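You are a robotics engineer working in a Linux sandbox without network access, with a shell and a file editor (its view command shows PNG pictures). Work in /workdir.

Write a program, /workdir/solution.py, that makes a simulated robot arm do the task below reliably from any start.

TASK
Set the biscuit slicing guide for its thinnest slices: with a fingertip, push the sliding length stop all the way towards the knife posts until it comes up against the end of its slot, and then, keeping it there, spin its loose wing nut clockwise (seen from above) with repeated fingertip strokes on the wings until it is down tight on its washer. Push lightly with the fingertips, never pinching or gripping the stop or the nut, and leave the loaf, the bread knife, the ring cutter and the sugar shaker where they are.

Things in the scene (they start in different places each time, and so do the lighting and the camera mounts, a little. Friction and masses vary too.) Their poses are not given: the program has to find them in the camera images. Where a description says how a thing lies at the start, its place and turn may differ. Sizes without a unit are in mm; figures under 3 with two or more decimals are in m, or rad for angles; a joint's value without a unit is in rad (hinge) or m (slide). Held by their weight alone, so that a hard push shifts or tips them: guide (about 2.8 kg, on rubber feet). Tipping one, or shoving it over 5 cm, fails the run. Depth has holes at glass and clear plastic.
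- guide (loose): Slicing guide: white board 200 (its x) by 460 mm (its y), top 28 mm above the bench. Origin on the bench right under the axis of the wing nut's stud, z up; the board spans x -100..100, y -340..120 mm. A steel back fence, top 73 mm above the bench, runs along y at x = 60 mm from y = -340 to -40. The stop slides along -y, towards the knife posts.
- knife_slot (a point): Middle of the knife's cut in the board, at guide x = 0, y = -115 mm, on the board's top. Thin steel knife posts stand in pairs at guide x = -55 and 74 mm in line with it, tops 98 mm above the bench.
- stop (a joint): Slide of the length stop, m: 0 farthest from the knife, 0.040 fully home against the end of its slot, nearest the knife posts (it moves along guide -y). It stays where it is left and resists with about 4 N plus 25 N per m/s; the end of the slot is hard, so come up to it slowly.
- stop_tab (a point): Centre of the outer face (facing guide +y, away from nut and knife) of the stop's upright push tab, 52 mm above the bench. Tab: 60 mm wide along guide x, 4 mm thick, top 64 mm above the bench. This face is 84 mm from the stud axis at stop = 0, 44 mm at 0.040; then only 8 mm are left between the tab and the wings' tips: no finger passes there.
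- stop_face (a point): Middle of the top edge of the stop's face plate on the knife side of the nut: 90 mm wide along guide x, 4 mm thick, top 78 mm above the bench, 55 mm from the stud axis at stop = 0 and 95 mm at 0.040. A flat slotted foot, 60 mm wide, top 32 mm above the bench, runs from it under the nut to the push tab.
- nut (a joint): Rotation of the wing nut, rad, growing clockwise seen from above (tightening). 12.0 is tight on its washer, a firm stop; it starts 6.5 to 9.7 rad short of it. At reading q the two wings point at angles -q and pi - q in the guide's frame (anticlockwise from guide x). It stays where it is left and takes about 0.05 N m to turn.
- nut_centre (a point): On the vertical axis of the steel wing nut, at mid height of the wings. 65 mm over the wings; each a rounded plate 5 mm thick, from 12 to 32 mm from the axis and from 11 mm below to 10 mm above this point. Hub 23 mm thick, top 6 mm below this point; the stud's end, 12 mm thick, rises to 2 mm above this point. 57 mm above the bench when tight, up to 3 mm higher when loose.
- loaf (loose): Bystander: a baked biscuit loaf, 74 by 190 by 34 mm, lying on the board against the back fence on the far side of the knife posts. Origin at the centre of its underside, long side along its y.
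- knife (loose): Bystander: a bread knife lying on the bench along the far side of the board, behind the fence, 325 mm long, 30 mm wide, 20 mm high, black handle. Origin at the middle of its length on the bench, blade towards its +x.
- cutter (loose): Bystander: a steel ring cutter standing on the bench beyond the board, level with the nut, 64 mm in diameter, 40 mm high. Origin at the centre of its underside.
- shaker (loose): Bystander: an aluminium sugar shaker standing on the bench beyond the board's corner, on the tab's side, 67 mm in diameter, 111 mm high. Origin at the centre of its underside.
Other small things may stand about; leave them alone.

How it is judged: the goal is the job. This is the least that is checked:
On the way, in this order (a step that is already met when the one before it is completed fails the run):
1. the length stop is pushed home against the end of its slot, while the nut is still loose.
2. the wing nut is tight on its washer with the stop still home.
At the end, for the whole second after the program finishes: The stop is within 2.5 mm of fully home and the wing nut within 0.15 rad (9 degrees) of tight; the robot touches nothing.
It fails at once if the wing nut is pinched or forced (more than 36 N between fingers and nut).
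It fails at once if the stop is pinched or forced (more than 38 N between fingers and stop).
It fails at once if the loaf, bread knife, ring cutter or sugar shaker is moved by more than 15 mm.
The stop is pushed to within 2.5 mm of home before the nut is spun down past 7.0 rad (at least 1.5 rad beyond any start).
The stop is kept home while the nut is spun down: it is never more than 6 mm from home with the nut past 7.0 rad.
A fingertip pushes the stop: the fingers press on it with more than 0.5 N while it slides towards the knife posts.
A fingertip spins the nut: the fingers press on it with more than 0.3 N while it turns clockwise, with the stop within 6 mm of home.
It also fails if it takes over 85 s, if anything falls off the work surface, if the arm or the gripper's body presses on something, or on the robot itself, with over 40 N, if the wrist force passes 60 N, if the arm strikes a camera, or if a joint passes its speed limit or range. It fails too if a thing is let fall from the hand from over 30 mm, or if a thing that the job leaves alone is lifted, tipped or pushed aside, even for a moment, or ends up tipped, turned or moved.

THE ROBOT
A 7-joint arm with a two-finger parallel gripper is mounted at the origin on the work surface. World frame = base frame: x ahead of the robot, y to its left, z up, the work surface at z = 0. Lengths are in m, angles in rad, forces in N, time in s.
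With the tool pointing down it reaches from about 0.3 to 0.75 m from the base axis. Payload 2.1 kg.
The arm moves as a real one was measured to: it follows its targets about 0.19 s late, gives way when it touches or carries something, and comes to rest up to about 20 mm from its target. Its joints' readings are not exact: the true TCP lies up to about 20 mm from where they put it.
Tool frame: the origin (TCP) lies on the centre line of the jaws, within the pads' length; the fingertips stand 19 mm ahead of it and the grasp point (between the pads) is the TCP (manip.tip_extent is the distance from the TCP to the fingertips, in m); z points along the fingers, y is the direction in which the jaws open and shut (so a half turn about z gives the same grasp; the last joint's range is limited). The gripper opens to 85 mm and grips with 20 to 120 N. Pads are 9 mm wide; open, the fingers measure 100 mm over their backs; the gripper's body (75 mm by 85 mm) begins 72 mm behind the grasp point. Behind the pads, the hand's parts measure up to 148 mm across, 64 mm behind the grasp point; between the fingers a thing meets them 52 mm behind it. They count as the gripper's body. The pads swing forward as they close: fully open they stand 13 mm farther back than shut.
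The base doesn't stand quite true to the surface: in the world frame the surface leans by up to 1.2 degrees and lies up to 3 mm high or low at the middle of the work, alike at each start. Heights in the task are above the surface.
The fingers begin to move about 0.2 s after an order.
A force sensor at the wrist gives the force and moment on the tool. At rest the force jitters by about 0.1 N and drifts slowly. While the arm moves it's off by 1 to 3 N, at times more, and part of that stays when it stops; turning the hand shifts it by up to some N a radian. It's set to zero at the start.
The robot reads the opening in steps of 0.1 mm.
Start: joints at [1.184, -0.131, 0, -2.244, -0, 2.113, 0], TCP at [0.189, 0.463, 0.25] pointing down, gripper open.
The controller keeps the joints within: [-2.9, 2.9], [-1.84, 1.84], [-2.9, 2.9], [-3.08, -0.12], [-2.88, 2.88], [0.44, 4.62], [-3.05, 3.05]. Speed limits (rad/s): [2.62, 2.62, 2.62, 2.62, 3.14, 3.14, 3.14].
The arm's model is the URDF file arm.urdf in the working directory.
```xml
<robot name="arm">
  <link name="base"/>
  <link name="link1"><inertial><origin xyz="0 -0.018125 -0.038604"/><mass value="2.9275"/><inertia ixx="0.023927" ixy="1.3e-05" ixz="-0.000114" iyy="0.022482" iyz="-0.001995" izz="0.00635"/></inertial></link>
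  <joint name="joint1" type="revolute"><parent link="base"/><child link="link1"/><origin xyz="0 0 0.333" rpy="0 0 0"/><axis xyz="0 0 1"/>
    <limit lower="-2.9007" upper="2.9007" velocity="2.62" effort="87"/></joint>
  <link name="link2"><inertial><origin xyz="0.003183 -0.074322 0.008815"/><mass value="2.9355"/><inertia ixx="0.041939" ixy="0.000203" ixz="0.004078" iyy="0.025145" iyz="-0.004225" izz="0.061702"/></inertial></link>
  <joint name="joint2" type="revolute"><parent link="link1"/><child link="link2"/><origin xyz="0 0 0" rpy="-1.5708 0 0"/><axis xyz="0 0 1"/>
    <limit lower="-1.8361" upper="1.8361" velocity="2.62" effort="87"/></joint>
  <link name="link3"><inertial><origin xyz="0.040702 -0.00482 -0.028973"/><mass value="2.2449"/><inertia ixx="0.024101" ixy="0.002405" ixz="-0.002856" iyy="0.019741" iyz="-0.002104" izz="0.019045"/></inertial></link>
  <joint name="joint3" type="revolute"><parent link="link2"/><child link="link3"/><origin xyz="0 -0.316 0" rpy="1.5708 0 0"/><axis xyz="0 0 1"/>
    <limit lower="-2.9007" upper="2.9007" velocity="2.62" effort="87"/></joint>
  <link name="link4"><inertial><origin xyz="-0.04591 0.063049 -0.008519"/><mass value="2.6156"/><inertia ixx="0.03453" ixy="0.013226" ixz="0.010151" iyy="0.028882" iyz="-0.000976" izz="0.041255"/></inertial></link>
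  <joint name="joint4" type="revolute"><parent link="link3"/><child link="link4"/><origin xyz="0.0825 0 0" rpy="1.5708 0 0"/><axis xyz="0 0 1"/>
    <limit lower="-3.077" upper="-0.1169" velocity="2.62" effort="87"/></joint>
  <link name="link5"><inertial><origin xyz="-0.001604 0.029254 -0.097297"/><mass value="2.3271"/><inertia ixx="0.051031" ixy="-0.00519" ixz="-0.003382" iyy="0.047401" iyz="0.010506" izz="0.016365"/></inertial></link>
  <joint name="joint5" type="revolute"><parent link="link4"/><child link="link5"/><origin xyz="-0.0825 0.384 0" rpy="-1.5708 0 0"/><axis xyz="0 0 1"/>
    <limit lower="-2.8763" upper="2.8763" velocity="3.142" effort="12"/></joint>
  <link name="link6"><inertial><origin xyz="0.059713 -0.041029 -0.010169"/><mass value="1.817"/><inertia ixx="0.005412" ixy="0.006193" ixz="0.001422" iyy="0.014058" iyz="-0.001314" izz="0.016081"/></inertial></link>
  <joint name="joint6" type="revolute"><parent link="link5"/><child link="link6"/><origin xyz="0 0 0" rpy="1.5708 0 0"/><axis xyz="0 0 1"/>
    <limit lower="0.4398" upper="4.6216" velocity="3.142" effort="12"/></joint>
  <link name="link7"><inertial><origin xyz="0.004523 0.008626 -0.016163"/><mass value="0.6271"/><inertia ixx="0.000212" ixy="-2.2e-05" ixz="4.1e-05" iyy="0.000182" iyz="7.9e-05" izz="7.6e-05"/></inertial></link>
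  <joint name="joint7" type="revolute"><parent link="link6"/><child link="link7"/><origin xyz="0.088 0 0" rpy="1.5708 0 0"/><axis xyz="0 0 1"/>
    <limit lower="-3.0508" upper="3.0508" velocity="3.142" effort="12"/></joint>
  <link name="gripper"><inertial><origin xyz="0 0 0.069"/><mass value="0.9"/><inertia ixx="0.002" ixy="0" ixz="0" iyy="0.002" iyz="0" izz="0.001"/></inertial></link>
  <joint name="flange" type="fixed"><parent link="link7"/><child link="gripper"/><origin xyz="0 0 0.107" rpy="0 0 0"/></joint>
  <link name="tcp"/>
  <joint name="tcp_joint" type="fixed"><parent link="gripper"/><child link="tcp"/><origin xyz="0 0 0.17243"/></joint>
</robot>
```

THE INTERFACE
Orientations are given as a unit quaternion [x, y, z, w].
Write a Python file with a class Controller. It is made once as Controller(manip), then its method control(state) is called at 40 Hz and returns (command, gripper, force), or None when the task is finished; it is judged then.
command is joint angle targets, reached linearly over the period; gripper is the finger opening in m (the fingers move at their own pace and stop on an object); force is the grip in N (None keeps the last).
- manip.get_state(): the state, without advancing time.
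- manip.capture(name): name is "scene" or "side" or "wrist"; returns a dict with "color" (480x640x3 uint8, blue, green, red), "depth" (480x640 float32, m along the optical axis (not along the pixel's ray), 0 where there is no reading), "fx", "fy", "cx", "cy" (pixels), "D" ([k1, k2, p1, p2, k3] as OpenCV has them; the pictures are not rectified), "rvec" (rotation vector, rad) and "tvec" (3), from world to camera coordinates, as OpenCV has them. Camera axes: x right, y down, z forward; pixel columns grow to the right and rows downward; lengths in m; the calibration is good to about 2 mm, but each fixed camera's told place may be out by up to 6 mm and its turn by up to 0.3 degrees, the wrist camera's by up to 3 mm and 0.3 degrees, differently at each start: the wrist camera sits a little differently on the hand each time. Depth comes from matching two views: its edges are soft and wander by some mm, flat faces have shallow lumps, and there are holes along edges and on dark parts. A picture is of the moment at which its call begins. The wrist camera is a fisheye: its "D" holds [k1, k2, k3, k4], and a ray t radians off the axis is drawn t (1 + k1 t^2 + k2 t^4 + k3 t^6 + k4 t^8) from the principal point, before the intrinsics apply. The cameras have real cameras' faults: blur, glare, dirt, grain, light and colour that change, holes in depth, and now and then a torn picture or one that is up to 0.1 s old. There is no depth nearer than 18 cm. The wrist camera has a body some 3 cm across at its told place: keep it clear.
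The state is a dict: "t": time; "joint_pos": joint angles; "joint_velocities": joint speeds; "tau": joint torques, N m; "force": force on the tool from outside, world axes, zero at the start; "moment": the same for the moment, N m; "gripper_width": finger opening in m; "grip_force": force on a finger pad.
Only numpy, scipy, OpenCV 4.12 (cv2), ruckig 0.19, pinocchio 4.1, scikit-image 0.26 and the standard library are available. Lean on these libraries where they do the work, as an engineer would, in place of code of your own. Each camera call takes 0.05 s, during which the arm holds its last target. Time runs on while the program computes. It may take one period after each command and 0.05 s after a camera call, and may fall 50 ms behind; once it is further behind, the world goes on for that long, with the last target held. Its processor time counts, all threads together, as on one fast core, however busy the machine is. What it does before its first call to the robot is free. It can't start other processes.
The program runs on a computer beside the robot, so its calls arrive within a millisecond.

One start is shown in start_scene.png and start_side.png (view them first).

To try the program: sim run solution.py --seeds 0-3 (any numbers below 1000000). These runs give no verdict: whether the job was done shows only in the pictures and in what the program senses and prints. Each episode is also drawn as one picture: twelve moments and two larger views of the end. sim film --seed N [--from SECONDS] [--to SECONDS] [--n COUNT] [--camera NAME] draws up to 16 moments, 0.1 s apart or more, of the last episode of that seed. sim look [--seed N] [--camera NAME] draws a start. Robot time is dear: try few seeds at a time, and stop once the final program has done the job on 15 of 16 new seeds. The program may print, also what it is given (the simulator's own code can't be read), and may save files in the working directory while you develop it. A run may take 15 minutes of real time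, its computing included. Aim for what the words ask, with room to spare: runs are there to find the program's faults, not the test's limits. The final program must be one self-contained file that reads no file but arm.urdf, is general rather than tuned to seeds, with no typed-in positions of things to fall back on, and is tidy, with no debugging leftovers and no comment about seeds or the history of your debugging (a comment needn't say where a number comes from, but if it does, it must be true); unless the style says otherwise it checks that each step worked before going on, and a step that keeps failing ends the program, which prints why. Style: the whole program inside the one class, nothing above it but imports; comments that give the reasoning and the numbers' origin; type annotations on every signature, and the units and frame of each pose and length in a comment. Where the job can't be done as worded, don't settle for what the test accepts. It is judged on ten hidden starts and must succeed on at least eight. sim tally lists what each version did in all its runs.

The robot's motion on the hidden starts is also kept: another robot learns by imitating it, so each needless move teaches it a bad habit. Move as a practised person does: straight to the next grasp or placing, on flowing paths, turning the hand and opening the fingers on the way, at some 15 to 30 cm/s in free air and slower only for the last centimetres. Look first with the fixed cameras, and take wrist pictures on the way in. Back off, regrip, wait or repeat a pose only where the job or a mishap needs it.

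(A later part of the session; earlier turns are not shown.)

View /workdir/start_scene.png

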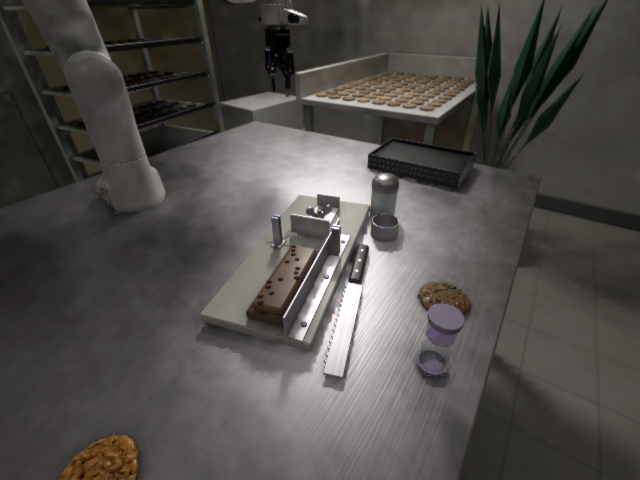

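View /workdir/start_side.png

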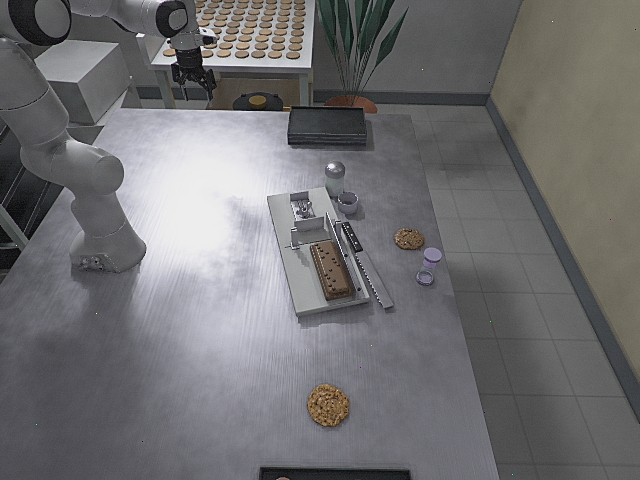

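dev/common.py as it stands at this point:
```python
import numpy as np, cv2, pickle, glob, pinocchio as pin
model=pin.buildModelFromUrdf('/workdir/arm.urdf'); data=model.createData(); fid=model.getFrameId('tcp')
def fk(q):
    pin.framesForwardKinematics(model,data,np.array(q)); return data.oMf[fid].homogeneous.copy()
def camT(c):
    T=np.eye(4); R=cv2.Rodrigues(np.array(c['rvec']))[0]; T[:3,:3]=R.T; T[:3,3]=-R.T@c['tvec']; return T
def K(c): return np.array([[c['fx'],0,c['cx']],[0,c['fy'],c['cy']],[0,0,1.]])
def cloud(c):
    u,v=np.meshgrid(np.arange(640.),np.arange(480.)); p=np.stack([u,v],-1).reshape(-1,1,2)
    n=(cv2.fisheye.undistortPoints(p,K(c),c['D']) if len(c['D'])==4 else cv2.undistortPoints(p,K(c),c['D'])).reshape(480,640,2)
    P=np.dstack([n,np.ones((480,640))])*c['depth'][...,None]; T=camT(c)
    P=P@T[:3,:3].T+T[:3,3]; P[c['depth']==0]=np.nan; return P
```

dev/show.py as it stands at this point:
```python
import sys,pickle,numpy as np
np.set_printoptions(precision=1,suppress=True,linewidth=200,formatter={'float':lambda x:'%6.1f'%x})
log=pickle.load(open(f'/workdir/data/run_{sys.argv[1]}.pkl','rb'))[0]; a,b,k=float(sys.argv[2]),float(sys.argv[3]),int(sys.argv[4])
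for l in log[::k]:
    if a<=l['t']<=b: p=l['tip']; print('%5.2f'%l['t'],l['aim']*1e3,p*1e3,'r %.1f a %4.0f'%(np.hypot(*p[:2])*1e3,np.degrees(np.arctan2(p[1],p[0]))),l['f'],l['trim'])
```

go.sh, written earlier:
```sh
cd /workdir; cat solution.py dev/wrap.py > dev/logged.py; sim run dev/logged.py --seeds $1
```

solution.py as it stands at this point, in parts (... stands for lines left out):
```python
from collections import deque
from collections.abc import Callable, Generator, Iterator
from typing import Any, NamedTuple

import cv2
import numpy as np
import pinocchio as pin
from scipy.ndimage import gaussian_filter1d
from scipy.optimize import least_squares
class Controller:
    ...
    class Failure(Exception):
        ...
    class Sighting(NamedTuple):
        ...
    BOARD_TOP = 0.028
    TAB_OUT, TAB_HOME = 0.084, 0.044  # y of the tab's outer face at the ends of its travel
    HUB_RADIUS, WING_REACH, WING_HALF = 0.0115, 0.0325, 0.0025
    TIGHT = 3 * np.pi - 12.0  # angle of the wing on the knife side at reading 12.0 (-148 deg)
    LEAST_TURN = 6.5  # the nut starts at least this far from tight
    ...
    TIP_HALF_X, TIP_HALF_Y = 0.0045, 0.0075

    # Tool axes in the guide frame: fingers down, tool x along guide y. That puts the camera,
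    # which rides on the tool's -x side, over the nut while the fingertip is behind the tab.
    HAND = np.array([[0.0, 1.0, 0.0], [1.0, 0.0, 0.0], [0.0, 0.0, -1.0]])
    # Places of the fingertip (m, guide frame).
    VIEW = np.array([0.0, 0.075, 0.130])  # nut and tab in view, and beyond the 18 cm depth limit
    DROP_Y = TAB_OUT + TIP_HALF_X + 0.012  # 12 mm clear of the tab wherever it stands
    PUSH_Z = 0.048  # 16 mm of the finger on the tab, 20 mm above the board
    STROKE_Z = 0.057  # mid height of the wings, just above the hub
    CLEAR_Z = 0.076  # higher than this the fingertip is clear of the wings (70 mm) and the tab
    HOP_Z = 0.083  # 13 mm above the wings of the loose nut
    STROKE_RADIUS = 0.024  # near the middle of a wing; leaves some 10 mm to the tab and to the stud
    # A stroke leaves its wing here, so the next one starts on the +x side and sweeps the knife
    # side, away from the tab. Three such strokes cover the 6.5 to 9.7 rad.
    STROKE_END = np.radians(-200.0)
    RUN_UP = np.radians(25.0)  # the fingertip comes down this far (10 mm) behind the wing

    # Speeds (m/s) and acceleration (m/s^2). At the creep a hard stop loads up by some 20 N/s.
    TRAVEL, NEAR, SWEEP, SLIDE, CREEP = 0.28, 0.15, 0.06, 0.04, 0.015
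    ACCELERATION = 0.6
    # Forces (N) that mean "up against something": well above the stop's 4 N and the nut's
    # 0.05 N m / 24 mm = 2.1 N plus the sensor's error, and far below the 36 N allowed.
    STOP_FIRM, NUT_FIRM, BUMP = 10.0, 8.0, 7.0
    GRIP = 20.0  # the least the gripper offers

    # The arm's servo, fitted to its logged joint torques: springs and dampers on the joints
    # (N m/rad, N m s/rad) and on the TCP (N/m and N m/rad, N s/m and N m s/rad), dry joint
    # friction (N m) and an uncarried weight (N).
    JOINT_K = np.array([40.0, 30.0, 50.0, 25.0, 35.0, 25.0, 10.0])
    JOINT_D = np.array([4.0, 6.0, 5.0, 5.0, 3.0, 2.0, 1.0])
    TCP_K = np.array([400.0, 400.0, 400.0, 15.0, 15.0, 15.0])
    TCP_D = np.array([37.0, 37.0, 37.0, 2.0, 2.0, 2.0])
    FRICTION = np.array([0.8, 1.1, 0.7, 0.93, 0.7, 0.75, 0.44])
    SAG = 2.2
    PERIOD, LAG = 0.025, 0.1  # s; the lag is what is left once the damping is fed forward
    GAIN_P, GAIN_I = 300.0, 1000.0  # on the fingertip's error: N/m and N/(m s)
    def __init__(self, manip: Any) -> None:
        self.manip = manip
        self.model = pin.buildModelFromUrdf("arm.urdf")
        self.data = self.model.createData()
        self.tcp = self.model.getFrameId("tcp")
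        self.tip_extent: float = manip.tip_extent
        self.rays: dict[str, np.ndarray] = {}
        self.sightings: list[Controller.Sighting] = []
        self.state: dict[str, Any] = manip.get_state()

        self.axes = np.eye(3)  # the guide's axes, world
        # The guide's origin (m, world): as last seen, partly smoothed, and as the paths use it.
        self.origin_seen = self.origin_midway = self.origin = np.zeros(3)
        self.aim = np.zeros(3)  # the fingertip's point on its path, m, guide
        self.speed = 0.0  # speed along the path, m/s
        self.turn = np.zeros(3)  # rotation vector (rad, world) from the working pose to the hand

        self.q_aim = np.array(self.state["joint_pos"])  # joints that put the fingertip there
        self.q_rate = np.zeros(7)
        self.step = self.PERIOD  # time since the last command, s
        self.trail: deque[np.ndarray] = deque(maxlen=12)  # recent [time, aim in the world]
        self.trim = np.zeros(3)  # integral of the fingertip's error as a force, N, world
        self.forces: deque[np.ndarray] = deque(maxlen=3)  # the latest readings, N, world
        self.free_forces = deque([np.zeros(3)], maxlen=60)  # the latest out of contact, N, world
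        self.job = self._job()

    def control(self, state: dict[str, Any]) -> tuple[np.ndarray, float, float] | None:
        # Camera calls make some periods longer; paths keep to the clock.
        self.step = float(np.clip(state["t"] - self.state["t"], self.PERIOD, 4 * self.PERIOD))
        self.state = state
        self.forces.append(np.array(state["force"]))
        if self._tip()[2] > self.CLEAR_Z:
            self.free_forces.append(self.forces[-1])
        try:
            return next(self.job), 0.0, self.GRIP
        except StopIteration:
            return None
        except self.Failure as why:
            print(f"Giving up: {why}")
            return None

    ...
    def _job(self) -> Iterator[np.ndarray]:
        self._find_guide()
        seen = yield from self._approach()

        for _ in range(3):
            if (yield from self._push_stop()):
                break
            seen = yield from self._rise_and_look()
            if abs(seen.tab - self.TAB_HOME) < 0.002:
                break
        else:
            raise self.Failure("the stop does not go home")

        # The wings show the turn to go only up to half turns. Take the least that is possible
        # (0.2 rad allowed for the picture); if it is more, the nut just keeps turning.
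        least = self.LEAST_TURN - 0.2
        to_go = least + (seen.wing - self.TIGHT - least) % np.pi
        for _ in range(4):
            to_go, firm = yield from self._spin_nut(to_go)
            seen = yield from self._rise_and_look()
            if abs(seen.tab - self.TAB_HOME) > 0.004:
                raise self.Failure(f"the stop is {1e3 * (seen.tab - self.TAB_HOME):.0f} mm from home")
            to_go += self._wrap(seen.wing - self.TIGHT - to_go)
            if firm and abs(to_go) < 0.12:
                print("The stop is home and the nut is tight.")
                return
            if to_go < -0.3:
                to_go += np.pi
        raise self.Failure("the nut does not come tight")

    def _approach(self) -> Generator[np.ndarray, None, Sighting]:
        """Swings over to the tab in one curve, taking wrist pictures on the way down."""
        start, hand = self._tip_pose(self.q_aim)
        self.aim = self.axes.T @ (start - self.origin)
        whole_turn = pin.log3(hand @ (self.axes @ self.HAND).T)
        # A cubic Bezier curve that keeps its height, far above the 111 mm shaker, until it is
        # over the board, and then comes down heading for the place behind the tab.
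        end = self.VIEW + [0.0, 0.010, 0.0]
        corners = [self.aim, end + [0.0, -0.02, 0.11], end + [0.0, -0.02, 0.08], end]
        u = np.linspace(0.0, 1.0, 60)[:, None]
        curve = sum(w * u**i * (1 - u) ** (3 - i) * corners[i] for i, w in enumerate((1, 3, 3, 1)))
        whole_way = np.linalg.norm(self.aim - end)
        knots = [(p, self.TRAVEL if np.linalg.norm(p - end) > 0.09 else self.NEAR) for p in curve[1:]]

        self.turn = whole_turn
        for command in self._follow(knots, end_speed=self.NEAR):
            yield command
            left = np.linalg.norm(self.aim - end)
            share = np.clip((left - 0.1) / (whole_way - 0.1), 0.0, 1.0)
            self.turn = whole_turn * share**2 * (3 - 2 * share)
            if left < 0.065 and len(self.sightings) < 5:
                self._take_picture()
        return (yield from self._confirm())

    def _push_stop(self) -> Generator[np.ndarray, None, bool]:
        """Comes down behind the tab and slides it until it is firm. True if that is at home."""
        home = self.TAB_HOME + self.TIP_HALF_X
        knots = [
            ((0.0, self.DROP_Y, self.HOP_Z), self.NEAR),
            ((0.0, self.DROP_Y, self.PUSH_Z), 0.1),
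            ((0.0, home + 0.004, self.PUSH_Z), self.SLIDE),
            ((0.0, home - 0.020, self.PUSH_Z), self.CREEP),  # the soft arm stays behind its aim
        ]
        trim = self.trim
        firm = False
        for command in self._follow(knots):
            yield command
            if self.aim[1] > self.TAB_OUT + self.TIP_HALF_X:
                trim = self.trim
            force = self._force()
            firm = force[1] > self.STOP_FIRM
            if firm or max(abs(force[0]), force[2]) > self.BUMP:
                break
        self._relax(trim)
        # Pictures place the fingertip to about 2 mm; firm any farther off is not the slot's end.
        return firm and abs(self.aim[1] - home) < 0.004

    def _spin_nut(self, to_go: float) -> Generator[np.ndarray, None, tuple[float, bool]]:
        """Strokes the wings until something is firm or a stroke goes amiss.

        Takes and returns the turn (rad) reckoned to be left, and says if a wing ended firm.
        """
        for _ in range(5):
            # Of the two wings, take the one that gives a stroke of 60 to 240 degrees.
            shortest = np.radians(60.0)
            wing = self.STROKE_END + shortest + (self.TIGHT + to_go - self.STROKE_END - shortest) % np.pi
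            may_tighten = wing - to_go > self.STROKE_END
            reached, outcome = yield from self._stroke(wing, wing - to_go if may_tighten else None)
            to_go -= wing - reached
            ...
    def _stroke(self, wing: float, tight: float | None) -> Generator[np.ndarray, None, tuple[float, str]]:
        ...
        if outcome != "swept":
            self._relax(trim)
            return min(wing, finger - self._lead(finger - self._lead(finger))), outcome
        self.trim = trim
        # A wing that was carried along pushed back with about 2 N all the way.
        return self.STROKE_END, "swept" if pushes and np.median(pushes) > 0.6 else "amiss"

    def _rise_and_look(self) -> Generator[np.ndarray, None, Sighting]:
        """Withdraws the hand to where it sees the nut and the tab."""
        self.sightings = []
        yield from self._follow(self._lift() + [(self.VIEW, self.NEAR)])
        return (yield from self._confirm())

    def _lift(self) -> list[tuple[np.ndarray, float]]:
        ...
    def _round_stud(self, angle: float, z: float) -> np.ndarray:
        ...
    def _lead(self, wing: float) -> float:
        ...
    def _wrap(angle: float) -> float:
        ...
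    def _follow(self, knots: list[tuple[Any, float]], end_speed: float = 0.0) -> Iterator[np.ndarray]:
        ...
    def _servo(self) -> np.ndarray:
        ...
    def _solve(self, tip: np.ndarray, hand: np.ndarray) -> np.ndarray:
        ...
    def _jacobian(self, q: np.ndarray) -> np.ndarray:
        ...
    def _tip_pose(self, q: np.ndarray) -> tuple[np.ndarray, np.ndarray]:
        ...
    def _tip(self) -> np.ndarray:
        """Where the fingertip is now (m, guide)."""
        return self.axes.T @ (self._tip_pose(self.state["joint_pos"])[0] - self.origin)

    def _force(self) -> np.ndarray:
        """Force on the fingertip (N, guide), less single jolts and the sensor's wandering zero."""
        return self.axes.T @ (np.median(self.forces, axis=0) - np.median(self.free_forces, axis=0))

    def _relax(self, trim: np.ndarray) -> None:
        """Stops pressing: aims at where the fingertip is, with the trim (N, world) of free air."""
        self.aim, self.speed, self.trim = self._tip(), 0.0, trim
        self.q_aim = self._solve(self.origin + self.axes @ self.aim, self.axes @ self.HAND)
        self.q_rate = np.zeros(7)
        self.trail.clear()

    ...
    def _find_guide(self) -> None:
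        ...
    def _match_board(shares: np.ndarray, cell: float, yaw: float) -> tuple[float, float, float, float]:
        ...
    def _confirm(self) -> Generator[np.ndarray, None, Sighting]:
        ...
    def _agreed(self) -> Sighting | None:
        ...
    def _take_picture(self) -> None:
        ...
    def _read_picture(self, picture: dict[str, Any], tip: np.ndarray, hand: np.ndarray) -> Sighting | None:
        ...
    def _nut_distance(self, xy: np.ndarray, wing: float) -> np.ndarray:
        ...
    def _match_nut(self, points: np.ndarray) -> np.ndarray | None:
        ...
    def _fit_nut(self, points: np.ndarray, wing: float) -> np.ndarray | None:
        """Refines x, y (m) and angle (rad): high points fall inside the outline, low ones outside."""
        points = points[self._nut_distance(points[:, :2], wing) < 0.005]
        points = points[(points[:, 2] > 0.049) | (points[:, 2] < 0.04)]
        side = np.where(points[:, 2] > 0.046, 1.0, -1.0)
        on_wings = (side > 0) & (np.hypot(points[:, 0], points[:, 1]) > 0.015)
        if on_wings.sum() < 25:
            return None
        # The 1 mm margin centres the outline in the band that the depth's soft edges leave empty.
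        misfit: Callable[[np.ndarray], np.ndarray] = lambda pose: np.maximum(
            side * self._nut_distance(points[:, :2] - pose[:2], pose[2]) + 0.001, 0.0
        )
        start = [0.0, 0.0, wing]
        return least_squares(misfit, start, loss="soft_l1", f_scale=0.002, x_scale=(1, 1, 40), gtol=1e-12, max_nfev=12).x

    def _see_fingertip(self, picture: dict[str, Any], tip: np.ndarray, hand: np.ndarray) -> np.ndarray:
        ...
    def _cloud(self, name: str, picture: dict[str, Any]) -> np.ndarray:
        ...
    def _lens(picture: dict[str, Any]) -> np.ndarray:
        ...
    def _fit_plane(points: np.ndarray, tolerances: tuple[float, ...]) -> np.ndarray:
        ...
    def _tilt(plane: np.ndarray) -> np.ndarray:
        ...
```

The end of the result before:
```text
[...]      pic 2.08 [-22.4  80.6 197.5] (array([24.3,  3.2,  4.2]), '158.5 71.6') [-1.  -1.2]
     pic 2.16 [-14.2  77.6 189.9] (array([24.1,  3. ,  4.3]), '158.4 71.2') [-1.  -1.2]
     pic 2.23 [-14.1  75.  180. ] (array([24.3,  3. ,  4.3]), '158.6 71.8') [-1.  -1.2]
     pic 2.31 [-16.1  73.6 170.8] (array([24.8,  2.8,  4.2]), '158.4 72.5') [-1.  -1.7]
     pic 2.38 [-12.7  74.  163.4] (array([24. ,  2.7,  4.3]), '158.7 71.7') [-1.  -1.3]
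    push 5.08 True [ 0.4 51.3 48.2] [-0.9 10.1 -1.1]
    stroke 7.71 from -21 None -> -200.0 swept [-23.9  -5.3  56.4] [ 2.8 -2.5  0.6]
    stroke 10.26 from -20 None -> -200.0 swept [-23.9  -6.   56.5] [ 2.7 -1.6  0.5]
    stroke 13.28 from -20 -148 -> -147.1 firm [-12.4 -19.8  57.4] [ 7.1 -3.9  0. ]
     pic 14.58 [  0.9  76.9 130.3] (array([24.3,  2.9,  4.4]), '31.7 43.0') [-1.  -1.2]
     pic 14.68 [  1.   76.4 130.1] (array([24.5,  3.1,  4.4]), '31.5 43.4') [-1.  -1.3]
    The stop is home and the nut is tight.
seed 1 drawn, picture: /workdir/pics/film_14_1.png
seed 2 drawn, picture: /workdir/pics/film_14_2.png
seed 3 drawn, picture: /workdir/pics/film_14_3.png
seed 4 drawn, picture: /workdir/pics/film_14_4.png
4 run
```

```bash
cd /workdir/dev; cat > v4.py <<'E'
from common import *
f=sorted(glob.glob('../data/start*')); ims=[]
for k in (0,3):
    c=pickle.load(open(f[k],'rb'))['wrist']; im=c['color'][280:400,120:230]; im=(255*(im/255.)**.55).astype(np.uint8)
    ims.append(cv2.resize(im,None,fx=7,fy=7,interpolation=cv2.INTER_CUBIC))
cv2.imwrite('../pics/a.png',np.hstack(ims))
E
python v4.py; python show.py 0.425_0.099 2.2 6 2; cd ..; sim film --seed 3 --from 3.6 --to 12.5 --n 12 --camera wrist
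```

View /workdir/pics/a.png

```text
 2.20 [  -0.0   83.6  135.7] [  -4.7   80.1  155.5] r 80.2 a   93 [  -0.5    0.2    0.3] [   1.1    1.5    0.4]
 2.25 [   0.0   85.0  130.0] [  -1.2   80.8  150.5] r 80.8 a   91 [   1.0   -0.3    0.7] [   1.1    1.6    0.0]
 2.30 [   0.0   87.3  122.9] [   1.4   82.0  144.4] r 82.0 a   89 [   1.7   -0.1    0.7] [   1.0    1.7   -0.5]
 2.35 [   0.0   89.7  115.8] [   3.0   84.1  136.2] r 84.2 a   88 [   1.9   -0.5    1.6] [   0.8    1.8   -0.8]
 2.40 [   0.0   92.0  108.6] [   2.4   87.0  126.3] r 87.0 a   88 [   0.3   -0.5    3.1] [   0.7    1.8   -1.1]
 2.45 [   0.0   94.4  101.5] [   0.8   90.4  115.2] r 90.4 a   90 [  -0.3   -0.4    1.9] [   0.6    1.8   -1.1]
 2.50 [   0.0   96.7   94.4] [  -1.0   93.7  104.4] r 93.7 a   91 [  -1.0   -0.2   -0.4] [   0.6    1.7   -1.0]
 2.55 [   0.0   98.9   87.6] [  -2.1   96.6   94.7] r 96.6 a   91 [  -1.9    0.5   -0.7] [   0.7    1.6   -0.7]
 2.60 [   0.0  100.1   82.2] [  -2.2   99.2   86.4] r 99.2 a   91 [  -1.0    0.3   -2.2] [   0.8    1.5   -0.3]
 2.65 [   0.0  100.5   77.2] [  -1.5  101.2   79.7] r 101.2 a   91 [   0.9    0.4   -3.1] [   0.9    1.4    0.1]
 2.70 [   0.0  100.5   72.2] [  -0.3  102.2   75.0] r 102.2 a   90 [   0.6    1.7   -3.0] [   0.9    1.3    0.5]
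 2.75 [   0.0  100.5   67.2] [   0.9  102.2   71.8] r 102.2 a   89 [   0.6    0.5   -0.8] [   0.9    1.2    0.8]
 2.80 [   0.0  100.5   62.2] [   1.9  102.1   68.9] r 102.2 a   89 [   0.4   -0.2   -0.3] [   0.8    1.1    1.0]
 2.85 [   0.0  100.5   57.2] [   2.4  102.2   65.9] r 102.2 a   89 [   0.3    0.2    0.1] [   0.7    1.0    1.1]
 2.90 [   0.0  100.2   52.8] [   2.4  102.1   62.4] r 102.1 a   89 [   0.1    0.3   -0.6] [   0.6    1.0    1.1]
 2.95 [   0.0   99.3   50.0] [   2.0  101.9   58.2] r 102.0 a   89 [  -0.5    0.6   -0.5] [   0.5    0.9    1.0]
 3.00 [   0.0   97.6   48.8] [   1.4  101.5   53.7] r 101.5 a   89 [  -0.6    0.2   -0.8] [   0.4    0.8    1.0]
 3.05 [   0.0   95.7   48.3] [   0.7  100.2   50.1] r 100.2 a   90 [  -0.5    0.7   -1.4] [   0.3    0.8    1.0]
 3.10 [   0.0   93.7   48.1] [   0.0   97.8   47.8] r 97.8 a   90 [  -1.8    0.8   -1.4] [   0.3    0.8    1.0]
 3.15 [   0.0   91.7   48.0] [  -0.4   95.0   46.8] r 95.0 a   90 [  -1.2    1.1   -1.4] [   0.3    0.8    1.1]
 3.20 [   0.0   89.7   48.0] [  -0.4   92.2   46.5] r 92.2 a   90 [  -0.5    0.9   -1.0] [   0.4    0.8    1.1]
 3.25 [   0.0   87.7   48.0] [  -0.2   90.2   46.5] r 90.2 a   90 [  -1.3    3.6   -0.8] [   0.4    0.9    1.2]
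 3.30 [   0.0   85.7   48.0] [  -0.3   89.7   46.5] r 89.7 a   90 [  -1.2    4.0   -1.4] [   0.4    0.9    1.3]
 3.35 [   0.0   83.7   48.0] [  -0.3   89.8   46.6] r 89.8 a   90 [  -0.6    3.4   -1.5] [   0.4    0.9    1.4]
 3.40 [   0.0   81.7   48.0] [  -0.4   89.6   46.7] r 89.6 a   90 [  -0.7    3.8   -2.2] [   0.4    0.7    1.4]
 3.45 [   0.0   79.7   48.0] [  -0.4   89.0   46.6] r 89.0 a   90 [  -0.8    5.2   -2.2] [   0.4    0.4    1.5]
 3.50 [   0.0   77.7   48.0] [  -0.3   87.9   46.6] r 87.9 a   90 [  -1.1    5.4   -1.5] [   0.5    0.1    1.6]
 3.55 [   0.0   75.7   48.0] [  -0.3   86.2   46.5] r 86.2 a   90 [  -1.4    6.0   -1.4] [   0.5   -0.2    1.6]
 3.60 [   0.0   73.7   48.0] [  -0.3   83.9   46.5] r 83.9 a   90 [  -1.9    6.4   -0.9] [   0.5   -0.5    1.7]
 3.65 [   0.0   71.7   48.0] [  -0.3   81.3   46.5] r 81.3 a   90 [  -1.4    5.6   -1.3] [   0.5   -0.8    1.8]
 3.70 [   0.0   69.7   48.0] [  -0.3   78.5   46.5] r 78.5 a   90 [  -0.9    5.9   -1.3] [   0.5   -1.0    1.9]
 3.75 [   0.0   67.7   48.0] [  -0.3   75.6   46.5] r 75.6 a   90 [  -1.1    6.0   -1.2] [   0.5   -1.2    1.9]
 3.80 [   0.0   65.7   48.0] [  -0.3   72.9   46.5] r 72.9 a   90 [  -1.0    5.8   -1.2] [   0.5   -1.4    2.0]
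 3.85 [   0.0   63.7   48.0] [  -0.3   70.4   46.5] r 70.4 a   90 [  -1.1    5.7   -1.5] [   0.6   -1.5    2.1]
 3.90 [   0.0   61.7   48.0] [  -0.3   68.2   46.5] r 68.2 a   90 [  -1.8    5.6   -1.4] [   0.6   -1.7    2.2]
 3.95 [   0.0   59.7   48.0] [  -0.3   66.0   46.5] r 66.0 a   90 [  -1.4    5.5   -1.2] [   0.6   -1.8    2.2]
 4.00 [   0.0   57.7   48.0] [  -0.3   64.0   46.5] r 64.0 a   90 [  -1.7    4.8   -0.9] [   0.6   -1.9    2.3]
 4.05 [   0.0   55.7   48.0] [  -0.3   62.0   46.5] r 62.0 a   90 [  -1.7    4.9   -0.9] [   0.6   -2.0    2.4]
 4.10 [   0.0   53.7   48.0] [  -0.3   60.1   46.5] r 60.1 a   90 [  -2.1    5.2   -1.1] [   0.6   -2.1    2.5]
 4.15 [   0.0   52.4   48.0] [  -0.3   58.1   46.4] r 58.1 a   90 [  -1.7    5.3   -1.2] [   0.7   -2.2    2.5]
 4.20 [   0.0   51.6   48.0] [  -0.3   56.0   46.4] r 56.0 a   90 [  -1.6    5.4   -1.4] [   0.7   -2.4    2.6]
 4.25 [   0.0   50.9   48.0] [  -0.3   54.3   46.4] r 54.3 a   90 [  -1.5    4.9   -1.1] [   0.7   -2.5    2.7]
 4.30 [   0.0   50.1   48.0] [  -0.2   53.3   46.4] r 53.3 a   90 [  -2.4    4.6   -0.8] [   0.7   -2.5    2.8]
 4.35 [   0.0   49.4   48.0] [  -0.2   53.4   46.4] r 53.4 a   90 [  -3.2    7.4   -0.7] [   0.7   -2.7    2.9]
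 4.40 [   0.0   48.6   48.0] [  -0.2   53.4   46.4] r 53.4 a   90 [  -3.2    6.7   -0.5] [   0.7   -2.8    2.9]
 4.45 [   0.0   47.9   48.0] [  -0.2   53.3   46.4] r 53.3 a   90 [  -3.3    7.3   -0.5] [   0.7   -3.0    3.0]
 4.50 [   0.0   47.1   48.0] [  -0.2   53.3   46.4] r 53.3 a   90 [  -3.4    8.2   -0.4] [   0.7   -3.2    3.1]
 4.55 [   0.0   46.4   48.0] [  -0.2   53.2   46.4] r 53.2 a   90 [  -3.6    8.7   -0.3] [   0.8   -3.5    3.2]
 4.60 [   0.0   45.6   48.0] [  -0.2   53.2   46.4] r 53.2 a   90 [  -3.6    9.6   -0.3] [   0.8   -3.8    3.3]
 4.65 [  -0.2   53.3   46.6] [  -0.2   53.1   46.4] r 53.1 a   90 [  -3.9   10.3   -0.2] [   0.4    0.9    1.2]
 4.70 [  -0.2   54.1   47.8] [  -0.2   53.1   46.4] r 53.1 a   90 [  -4.0   11.0   -0.1] [   0.4    0.9    1.2]
 4.75 [  -0.2   55.4   50.5] [  -0.3   53.6   46.5] r 53.6 a   90 [  -3.9   11.1   -0.6] [   0.4    0.9    1.2]
 4.80 [  -0.2   56.0   54.9] [  -0.0   55.1   47.2] r 55.1 a   90 [  -0.7    0.3   -1.5] [   0.4    0.9    1.2]
 4.85 [  -0.2   56.1   60.8] [   0.7   57.2   49.5] r 57.3 a   89 [   0.0    0.9   -2.7] [   0.3    0.8    1.3]
 4.90 [  -0.2   56.1   68.1] [   1.2   58.8   53.6] r 58.8 a   89 [  -0.1    2.2   -2.3] [   0.3    0.6    1.3]
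 4.95 [  -0.2   56.1   75.6] [   1.5   59.2   59.5] r 59.2 a   89 [  -0.7    1.7   -2.1] [   0.2    0.5    1.4]
 5.00 [  -0.2   56.6   82.5] [   1.7   59.1   67.0] r 59.1 a   88 [  -0.5    0.8   -1.6] [   0.1    0.3    1.4]
 5.05 [  -0.2   58.5   88.9] [   1.8   59.1   75.3] r 59.1 a   88 [   0.0   -0.1   -1.2] [  -0.0    0.2    1.5]
 5.10 [  -0.2   61.3   95.9] [   1.8   59.3   83.3] r 59.3 a   88 [  -0.2   -1.1    0.1] [  -0.1    0.1    1.4]
 5.15 [  -0.1   64.1  102.8] [   1.9   60.2   90.5] r 60.2 a   88 [   0.4   -1.2   -0.3] [  -0.2   -0.0    1.4]
 5.20 [  -0.1   66.9  109.8] [   1.6   62.3   97.8] r 62.3 a   89 [   0.0   -0.3   -0.4] [  -0.3   -0.1    1.3]
 5.25 [  -0.1   69.6  116.5] [   1.2   64.9  104.9] r 65.0 a   89 [  -0.6   -1.4   -0.1] [  -0.4   -0.1    1.2]
 5.30 [  -0.0   71.8  121.9] [   0.8   67.7  111.7] r 67.7 a   89 [   0.5   -0.0   -1.2] [  -0.4   -0.2    1.1]
 5.35 [  -0.0   73.4  126.0] [   0.5   70.5  118.2] r 70.5 a   90 [   0.5    0.3   -0.2] [  -0.5   -0.2    1.0]
 5.40 [  -0.0   74.4  128.6] [   0.3   73.0  123.7] r 73.0 a   90 [   0.5    0.9    0.7] [  -0.5   -0.3    0.9]
 5.45 [  -0.0   74.9  129.8] [   0.3   74.8  127.7] r 74.8 a   90 [  -0.1    1.2    0.7] [  -0.5   -0.3    0.8]
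 5.50 [   0.0   75.0  130.0] [   0.4   75.9  130.3] r 75.9 a   90 [  -0.5    1.0   -0.0] [  -0.5   -0.4    0.7]
 5.55 [   0.0   75.0  130.0] [   0.5   76.2  131.3] r 76.2 a   90 [  -0.4    0.9    0.0] [  -0.5   -0.5    0.7]
 5.65 [   0.1   74.8  129.8] [   0.4   75.9  130.9] r 75.9 a   90 [   0.0    0.4   -0.6] [  -0.6   -0.6    0.6]
 5.75 [   1.3   71.3  127.4] [   0.4   75.7  130.9] r 75.7 a   90 [  -0.1    0.3   -0.6] [  -0.6   -0.7    0.5]
 5.80 [   2.5   67.7  124.9] [   0.4   75.5  130.8] r 75.5 a   90 [  -0.1    0.3   -0.7] [  -0.6   -0.8    0.4]
 5.85 [   4.1   63.0  121.6] [   0.3   73.8  129.5] r 73.8 a   90 [  -0.4    1.3    0.1] [  -0.6   -0.9    0.3]
 5.90 [   6.0   57.2  117.6] [   0.9   69.7  126.6] r 69.7 a   89 [  -1.3    2.5    0.2] [  -0.5   -1.0    0.2]
 5.95 [   8.0   51.3  113.4] [   2.2   63.6  122.4] r 63.6 a   88 [  -1.7    2.5    0.2] [  -0.4   -1.1    0.1]
 6.00 [  10.0   45.4  109.3] [   3.8   56.2  117.0] r 56.4 a   86 [  -0.0    1.4    0.1] [  -0.3   -1.0    0.1]
picture: /workdir/pics/part_0_3.png
```

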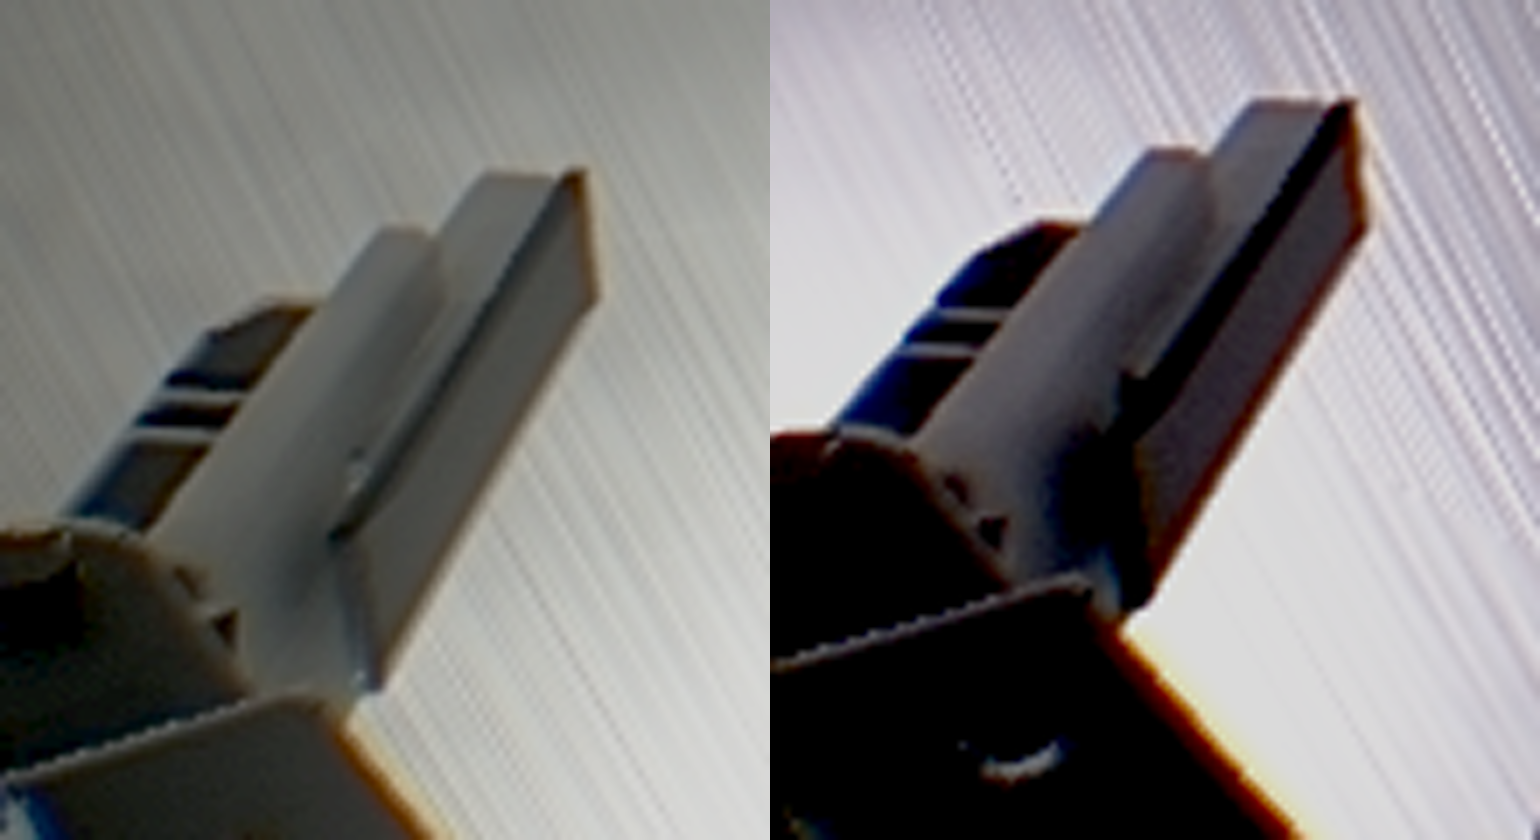

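View /workdir/pics/part_0_3.png

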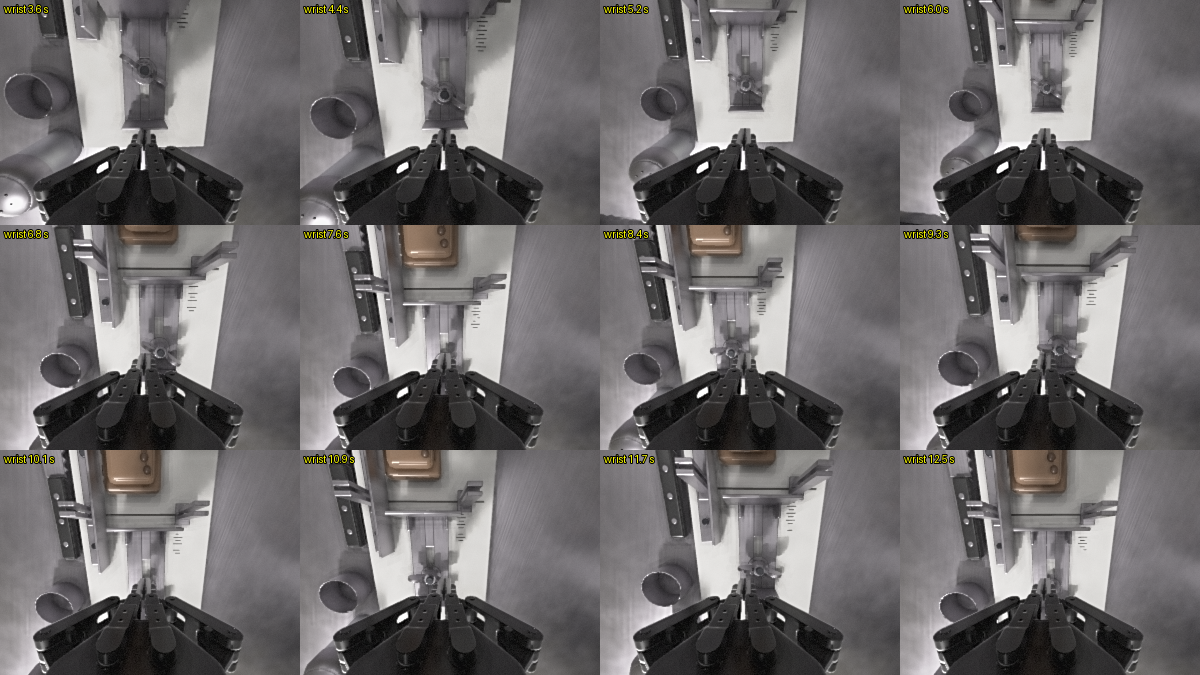

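```bash
cd /workdir; python - <<'E'
s=open('solution.py').read()
def rep(a,b):
    global s
    assert s.count(a)==1,a
    s=s.replace(a,b)
rep("PUSH_Z = 0.048  # 16 mm of the finger on the tab, 20 mm above the board","PUSH_Z = 0.054  # 10 mm of the fingertip on the tab; the finger widens some 15 mm up")
rep('''    STOP_FIRM, NUT_FIRM, BUMP = 10.0, 8.0, 7.0
''','''    STOP_FIRM, NUT_FIRM = 10.0, 8.0
    HEAVY, LANDED = 14.0, 7.0  # any move ends at this much in all, or at this much from below
''')
rep('''        self.free_forces =''','''        self.tips: deque[np.ndarray] = deque(maxlen=8)  # the fingertip's last 0.2 s, m, guide
        self.free_forces =''')
rep('''        if self._tip()[2] > self.CLEAR_Z:
''','''        self.tips.append(self._tip())
        if self.tips[-1][2] > self.CLEAR_Z:
''')
rep('''        firm = False
        for command in self._follow(knots):
            yield command
            if self.aim[1] > self.TAB_OUT + self.TIP_HALF_X:
                trim = self.trim
            force = self._force()
            firm = force[1] > self.STOP_FIRM
            if firm or max(abs(force[0]), force[2]) > self.BUMP:
                break
''','''        touch = None
        for command in self._follow(knots):
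            yield command
            if self.tips[-1][2] > self.CLEAR_Z:
                trim = self.trim
            elif touch := self._touch(np.array([0.0, 1.0, 0.0]), self.STOP_FIRM):
                break
''')
rep("return firm and abs(self.aim[1] - home) < 0.004",'return touch == "firm" and abs(self.aim[1] - home) < 0.004')
a=s.index("        trim = self.trim\n        finger = first"); b=s.index("    def _rise_and_look")
s=s[:a]+'''        trim = self.trim
        finger = first  # the fingertip's measured angle round the stud, rad
        hopped = False
        pushes: list[float] = []  # the wing's push back on the fingertip, N
        for command in self._follow(knots):
            yield command
            x, y, z = self.tips[-1]
            if z > self.CLEAR_Z:
                hopped, trim = True, self.trim
            elif hopped:
                finger += self._wrap(np.arctan2(y, x) - finger)
                back = np.array([-np.sin(finger), np.cos(finger), 0.0])
                if touch := self._touch(back, self.NUT_FIRM):
                    self._relax(trim)
                    return min(wing, finger - self._lead(finger - self._lead(finger))), touch
                if finger < first - self.RUN_UP:
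                    pushes.append(self._force() @ back)
        self.trim = trim
        # A wing that was carried along pushed back with about 2 N all the way.
        return self.STROKE_END, "swept" if pushes and np.median(pushes) > 0.6 else "amiss"

'''+s[b:]
rep('''    def _relax(''','''    def _touch(self, back: np.ndarray, firm: float) -> str | None:
        """Why a push must end, if it must, given the way a thing pushes back (unit vector, guide).

        "firm": it pushes back with over `firm` (N) and no longer gives way (under 1 mm in 0.2 s,
        a third of the creep). "amiss": the fingertip has met something else.
        """
        force = self._force()
        heavy = np.linalg.norm(force) > self.HEAVY
        if force @ back > firm and (heavy or (self.tips[0] - self.tips[-1]) @ back < 0.001):
            return "firm"
        return "amiss" if heavy or force[2] > self.LANDED else None

    def _relax(''')
rep('''        # (0.2 rad allowed for the picture); if it is more, the nut just keeps turning.
        least = self.LEAST_TURN - 0.2''','''        # (0.08 rad allowed for the picture); if it is more, the nut just keeps turning.
        least = self.LEAST_TURN - 0.08''')
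rep('''            if abs(seen.tab - self.TAB_HOME) > 0.004:
''','''            if seen.tab > self.TAB_HOME + 0.0025:
''')
rep("if abs(seen.tab - self.TAB_HOME) < 0.002:","if seen.tab < self.TAB_HOME + 0.0015:")
rep("if left < 0.065 and len(self.sightings) < 5:","if left < 0.065 and (len(self.sightings) < 3 or self._agreed() is None):")
rep('''        # The 1 mm margin centres the outline in the band that the depth's soft edges leave empty.
        misfit: Callable[[np.ndarray], np.ndarray] = lambda pose: np.maximum(
            side * self._nut_distance(points[:, :2] - pose[:2], pose[2]) + 0.001, 0.0
        )
        start = [0.0, 0.0, wing]
        return least_squares(misfit, start, loss="soft_l1", f_scale=0.002, x_scale=(1, 1, 40), gtol=1e-12, max_nfev=12).x
''','''
        def misfit(pose: np.ndarray) -> np.ndarray:
            # The 1 mm margin centres the outline in the band that the depth's soft edges leave empty.
            return np.maximum(side * self._nut_distance(points[:, :2] - pose[:2], pose[2]) + 0.001, 0.0)

        return least_squares(
            misfit, [0.0, 0.0, wing], loss="soft_l1", f_scale=0.002, x_scale=(1, 1, 40), gtol=1e-12, max_nfev=12
        ).x
''')
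rep("import Callable, Generator","import Generator")
open('solution.py','w').write(s)
E
sh dev/go.sh 3,5-9 || sh dev/go.sh 5-9
```

```text
seed 3: ran (15.65 s, 0.1 s of it while the program computed)
  peaks (forces smoothed over 0.04 s; joint_speed as a share of its limit): {'wrist_N': 10.87, 'joint_speed': 0.5}
  printed:
    key 0.425_0.099 yaw 14.4
     pic 1.82 [ -9.5  92.2 199.7] (array([16.7, -6.3, 13.3]), '149.1 81.1') [ 0.7 -1.7]
     pic 1.90 [ -5.   84.9 193.3] (array([16. , -6.2, 13.2]), '148.9 80.2') [ 0.7 -1.2]
     pic 1.98 [ -6.2  81.5 181.8] (array([15.5, -5.5, 13.2]), '149.1 79.8') [ 0.7 -1.2]
    push 4.70 True [ 0.6 51.3 53.2] [-2.8 10.3  0.6]
    stroke 7.25 from -31 None -> -200.0 swept [-23.8  -5.4  57.7] [ 2.2 -2.5 -0.5]
    stroke 9.80 from -20 None -> -200.0 swept [-23.7  -6.   57.7] [ 2.  -2.   0.4]
    stroke 12.93 from -20 -148 -> -150.9 firm [-14.2 -18.9  58.1] [ 6.7 -4.9 -1.5]
     pic 14.20 [  0.5  75.9 130.3] (array([15.6, -5.6, 13.1]), '32.6 43.2') [ 0.7 -1.2]
     pic 14.30 [  0.5  75.4 130.3] (array([16.4, -5.4, 13.1]), '32.5 43.4') [ 0.7 -1.7]
    The stop is home and the nut is tight.
seed 5: ran (15.53 s, 0.11 s of it while the program computed)
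  peaks (forces smoothed over 0.04 s; joint_speed as a share of its limit): {'wrist_N': 11.29, 'joint_speed': 0.61}
  printed:
    key 0.416_0.183 yaw 16.9
     pic 1.61 [ -9.7  88.  200.2] (array([18.2, -5.4,  6.5]), '157.3 80.5') [-1.8 -2.1]
     pic 1.68 [ -4.8  81.7 192.8] (array([17.9, -5.3,  6.5]), '156.6 80.6') [-1.8 -1.7]
     pic 1.76 [ -6.6  79.1 182.2] (array([18.9, -5.5,  6.6]), '156.5 80.4') [-1.8 -2.1]
    push 4.61 True [ 0.4 50.4 53.6] [-0.9 10.2 -0.5]
    stroke 7.18 from -23 None -> -200.0 swept [-23.7  -5.9  57.3] [ 1.1 -2.4  0.5]
    stroke 9.73 from -20 None -> -200.0 swept [-23.5  -6.5  57.4] [ 3.3 -2.8  0.6]
    stroke 12.78 from -20 -148 -> -148.7 firm [-13.4 -19.9  57.9] [ 6.6 -4.7 -0.8]
     pic 14.08 [  0.4  76.1 130.6] (array([18. , -5.5,  6.3]), '31.3 43.5') [-1.8 -2.1]
     pic 14.18 [  0.4  75.5 130.5] (array([18.6, -5.3,  6.3]), '31.4 43.7') [-1.8 -2.1]
    The stop is home and the nut is tight.
seed 6: ran (15.99 s, 0.09 s of it while the program computed)
  peaks (forces smoothed over 0.04 s; joint_speed as a share of its limit): {'wrist_N': 11.27, 'joint_speed': 0.35}
  printed:
    key 0.512_0.097 yaw 0.1
     pic 2.07 [-20.2  87.  199.3] (array([12.6, -9.2, 10.3]), '112.5 67.0') [ 1.6 -2.1]
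     pic 2.14 [-13.   81.8 191.8] (array([12.6, -9.3, 10.3]), '112.1 66.8') [ 1.6 -2.1]
     pic 2.22 [-10.7  80.3 180.6] (array([12.7, -9.1, 10.3]), '112.5 66.8') [ 1.6 -2.1]
    push 5.12 True [-0.1 50.7 54.4] [-1.9 10.2  1.2]
    stroke 7.52 from -68 None -> -200.0 swept [-24.5  -4.7  57.2] [ 2.2 -3.3 -1. ]
    stroke 10.07 from -20 None -> -200.0 swept [-23.7  -6.2  57. ] [ 1.9 -2.1  0.1]
    stroke 13.24 from -20 -148 -> -151.4 firm [-14.5 -18.9  57.5] [ 6.6 -4.9 -1.1]
     pic 14.54 [  0.7  76.1 129.9] (array([13.1, -9. , 10.2]), '32.7 44.0') [ 1.6 -2.1]
     pic 14.64 [  0.9  75.5 129.9] (array([13. , -9. , 10.2]), '32.9 43.7') [ 1.6 -2.1]
    The stop is home and the nut is tight.
seed 7: ran (15.3 s, 0.1 s of it while the program computed)
  peaks (forces smoothed over 0.04 s; joint_speed as a share of its limit): {'wrist_N': 10.82, 'joint_speed': 0.39}
  printed:
    key 0.489_0.212 yaw 2.1
     pic 1.77 [-19.1  80.6 199.9] (array([16.7,  0.5,  7.5]), '69.1 77.3') [ 0.7 -0.4]
     pic 1.85 [-11.3  77.  191.7] (array([17.2,  0.6,  7.6]), '69.1 76.3') [ 0.7 -0.4]
     pic 1.93 [-10.3  74.8 180. ] (array([17.5,  1. ,  7.7]), '68.7 75.8') [ 0.7 -0.4]
    push 4.80 True [ 1.7 49.8 53.8] [ 1.2 10.4 -1.5]
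    stroke 6.97 from -111 None -> -200.0 swept [-21.1  -4.1  57.7] [ 2.5 -3.   0.8]
    stroke 9.53 from -20 None -> -200.0 swept [-23.9  -6.2  56.8] [ 2.1 -3.1  0. ]
    stroke 12.55 from -20 -148 -> -147.6 firm [-13.1 -20.4  57.2] [ 6.7 -4.6 -1. ]
     pic 13.85 [  0.9  76.5 130.3] (array([17.5, -0. ,  7.8]), '33.1 44.0') [ 0.7 -0.4]
     pic 13.95 [  1.1  75.9 130.2] (array([18. ,  0.2,  7.8]), '32.8 44.1') [ 0.7 -0.4]
    The stop is home and the nut is tight.
seed 8: ran (16.26 s, 0.08 s of it while the program computed)
  peaks (forces smoothed over 0.04 s; joint_speed as a share of its limit): {'wrist_N': 10.98, 'joint_speed': 0.25}
  printed:
    key 0.497_0.032 yaw -18.3
     pic 2.23 [-25.4  83.7 198.7] (array([15. ,  0. , 13.2]), '156.1 68.3') [1.1 0.1]
     pic 2.31 [-16.9  80.  192.2] (array([15.3, -0.4, 13.2]), '156.3 68.0') [1.1 0.1]
     pic 2.38 [-13.9  77.3 181.2] (array([15.5, -0.3, 13.3]), '156.7 68.5') [1.1 0.1]
    push 5.26 True [ 0.1 50.7 54.5] [-1.1 10.3  0.1]
    stroke 7.83 from -24 None -> -200.0 swept [-23.9  -4.8  56.8] [ 2.1 -1.6  0.9]
    stroke 10.38 from -20 None -> -200.0 swept [-23.7  -5.9  56.8] [ 2.3 -1.8  0.1]
    stroke 13.51 from -20 -148 -> -150.5 firm [-14.  -19.1  57.2] [ 6.3 -5.1 -0.4]
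     pic 14.81 [  1.1  76.5 130.3] (array([15.6,  0.8, 13.2]), '32.5 42.7') [1.1 0.1]
     pic 14.91 [  1.2  76.1 130.2] (array([15.2,  0.5, 13.2]), '32.1 43.8') [1.1 0.1]
    The stop is home and the nut is tight.
seed 9: ran (16.08 s, 0.08 s of it while the program computed)
  peaks (forces smoothed over 0.04 s; joint_speed as a share of its limit): {'wrist_N': 10.73, 'joint_speed': 0.51}
  printed:
    key 0.634_0.097 yaw 35.6
     pic 2.31 [-11.4  99.2 199. ] (array([  6.2, -19.3,  11.9]), '60.6 69.9') [ 0.7 -2.6]
     pic 2.38 [ -8.2  90.1 193. ] (array([  6.6, -19.3,  12.1]), '60.8 69.4') [ 0.7 -2.6]
     pic 2.46 [ -7.1  87.9 182.4] (array([  6.9, -19. ,  12. ]), '60.3 69.8') [ 0.7 -2.6]
    push 5.46 True [ 0.3 48.9 54.5] [ 0.4 10.3  1.1]
    stroke 7.56 from -119 None -> -200.0 swept [-18.7  -4.8  57.8] [ 1.9 -3.5 -0.8]
    stroke 10.11 from -20 None -> -200.0 swept [-20.7  -6.5  57.8] [ 1.5 -2.4  0.1]
    stroke 13.36 from -20 -148 -> -149.2 firm [-13.5 -19.5  57.9] [ 5.9 -5.8 -0.5]
     pic 14.63 [ -0.5  75.2 130.1] (array([  7.5, -19.9,  12. ]), '32.1 43.2') [ 0.7 -3. ]
     pic 14.73 [ -0.7  74.9 129.9] (array([  7.7, -19.2,  12.1]), '32.2 42.4') [ 0.7 -2.6]
    The stop is home and the nut is tight.
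seed 3 drawn, picture: /workdir/pics/film_20_3.png
seed 5 drawn, picture: /workdir/pics/film_20_5.png
seed 6 drawn, picture: /workdir/pics/film_20_6.png
seed 7 drawn, picture: /workdir/pics/film_20_7.png
seed 8 drawn, picture: /workdir/pics/film_20_8.png
seed 9 drawn, picture: /workdir/pics/film_20_9.png
6 run
```

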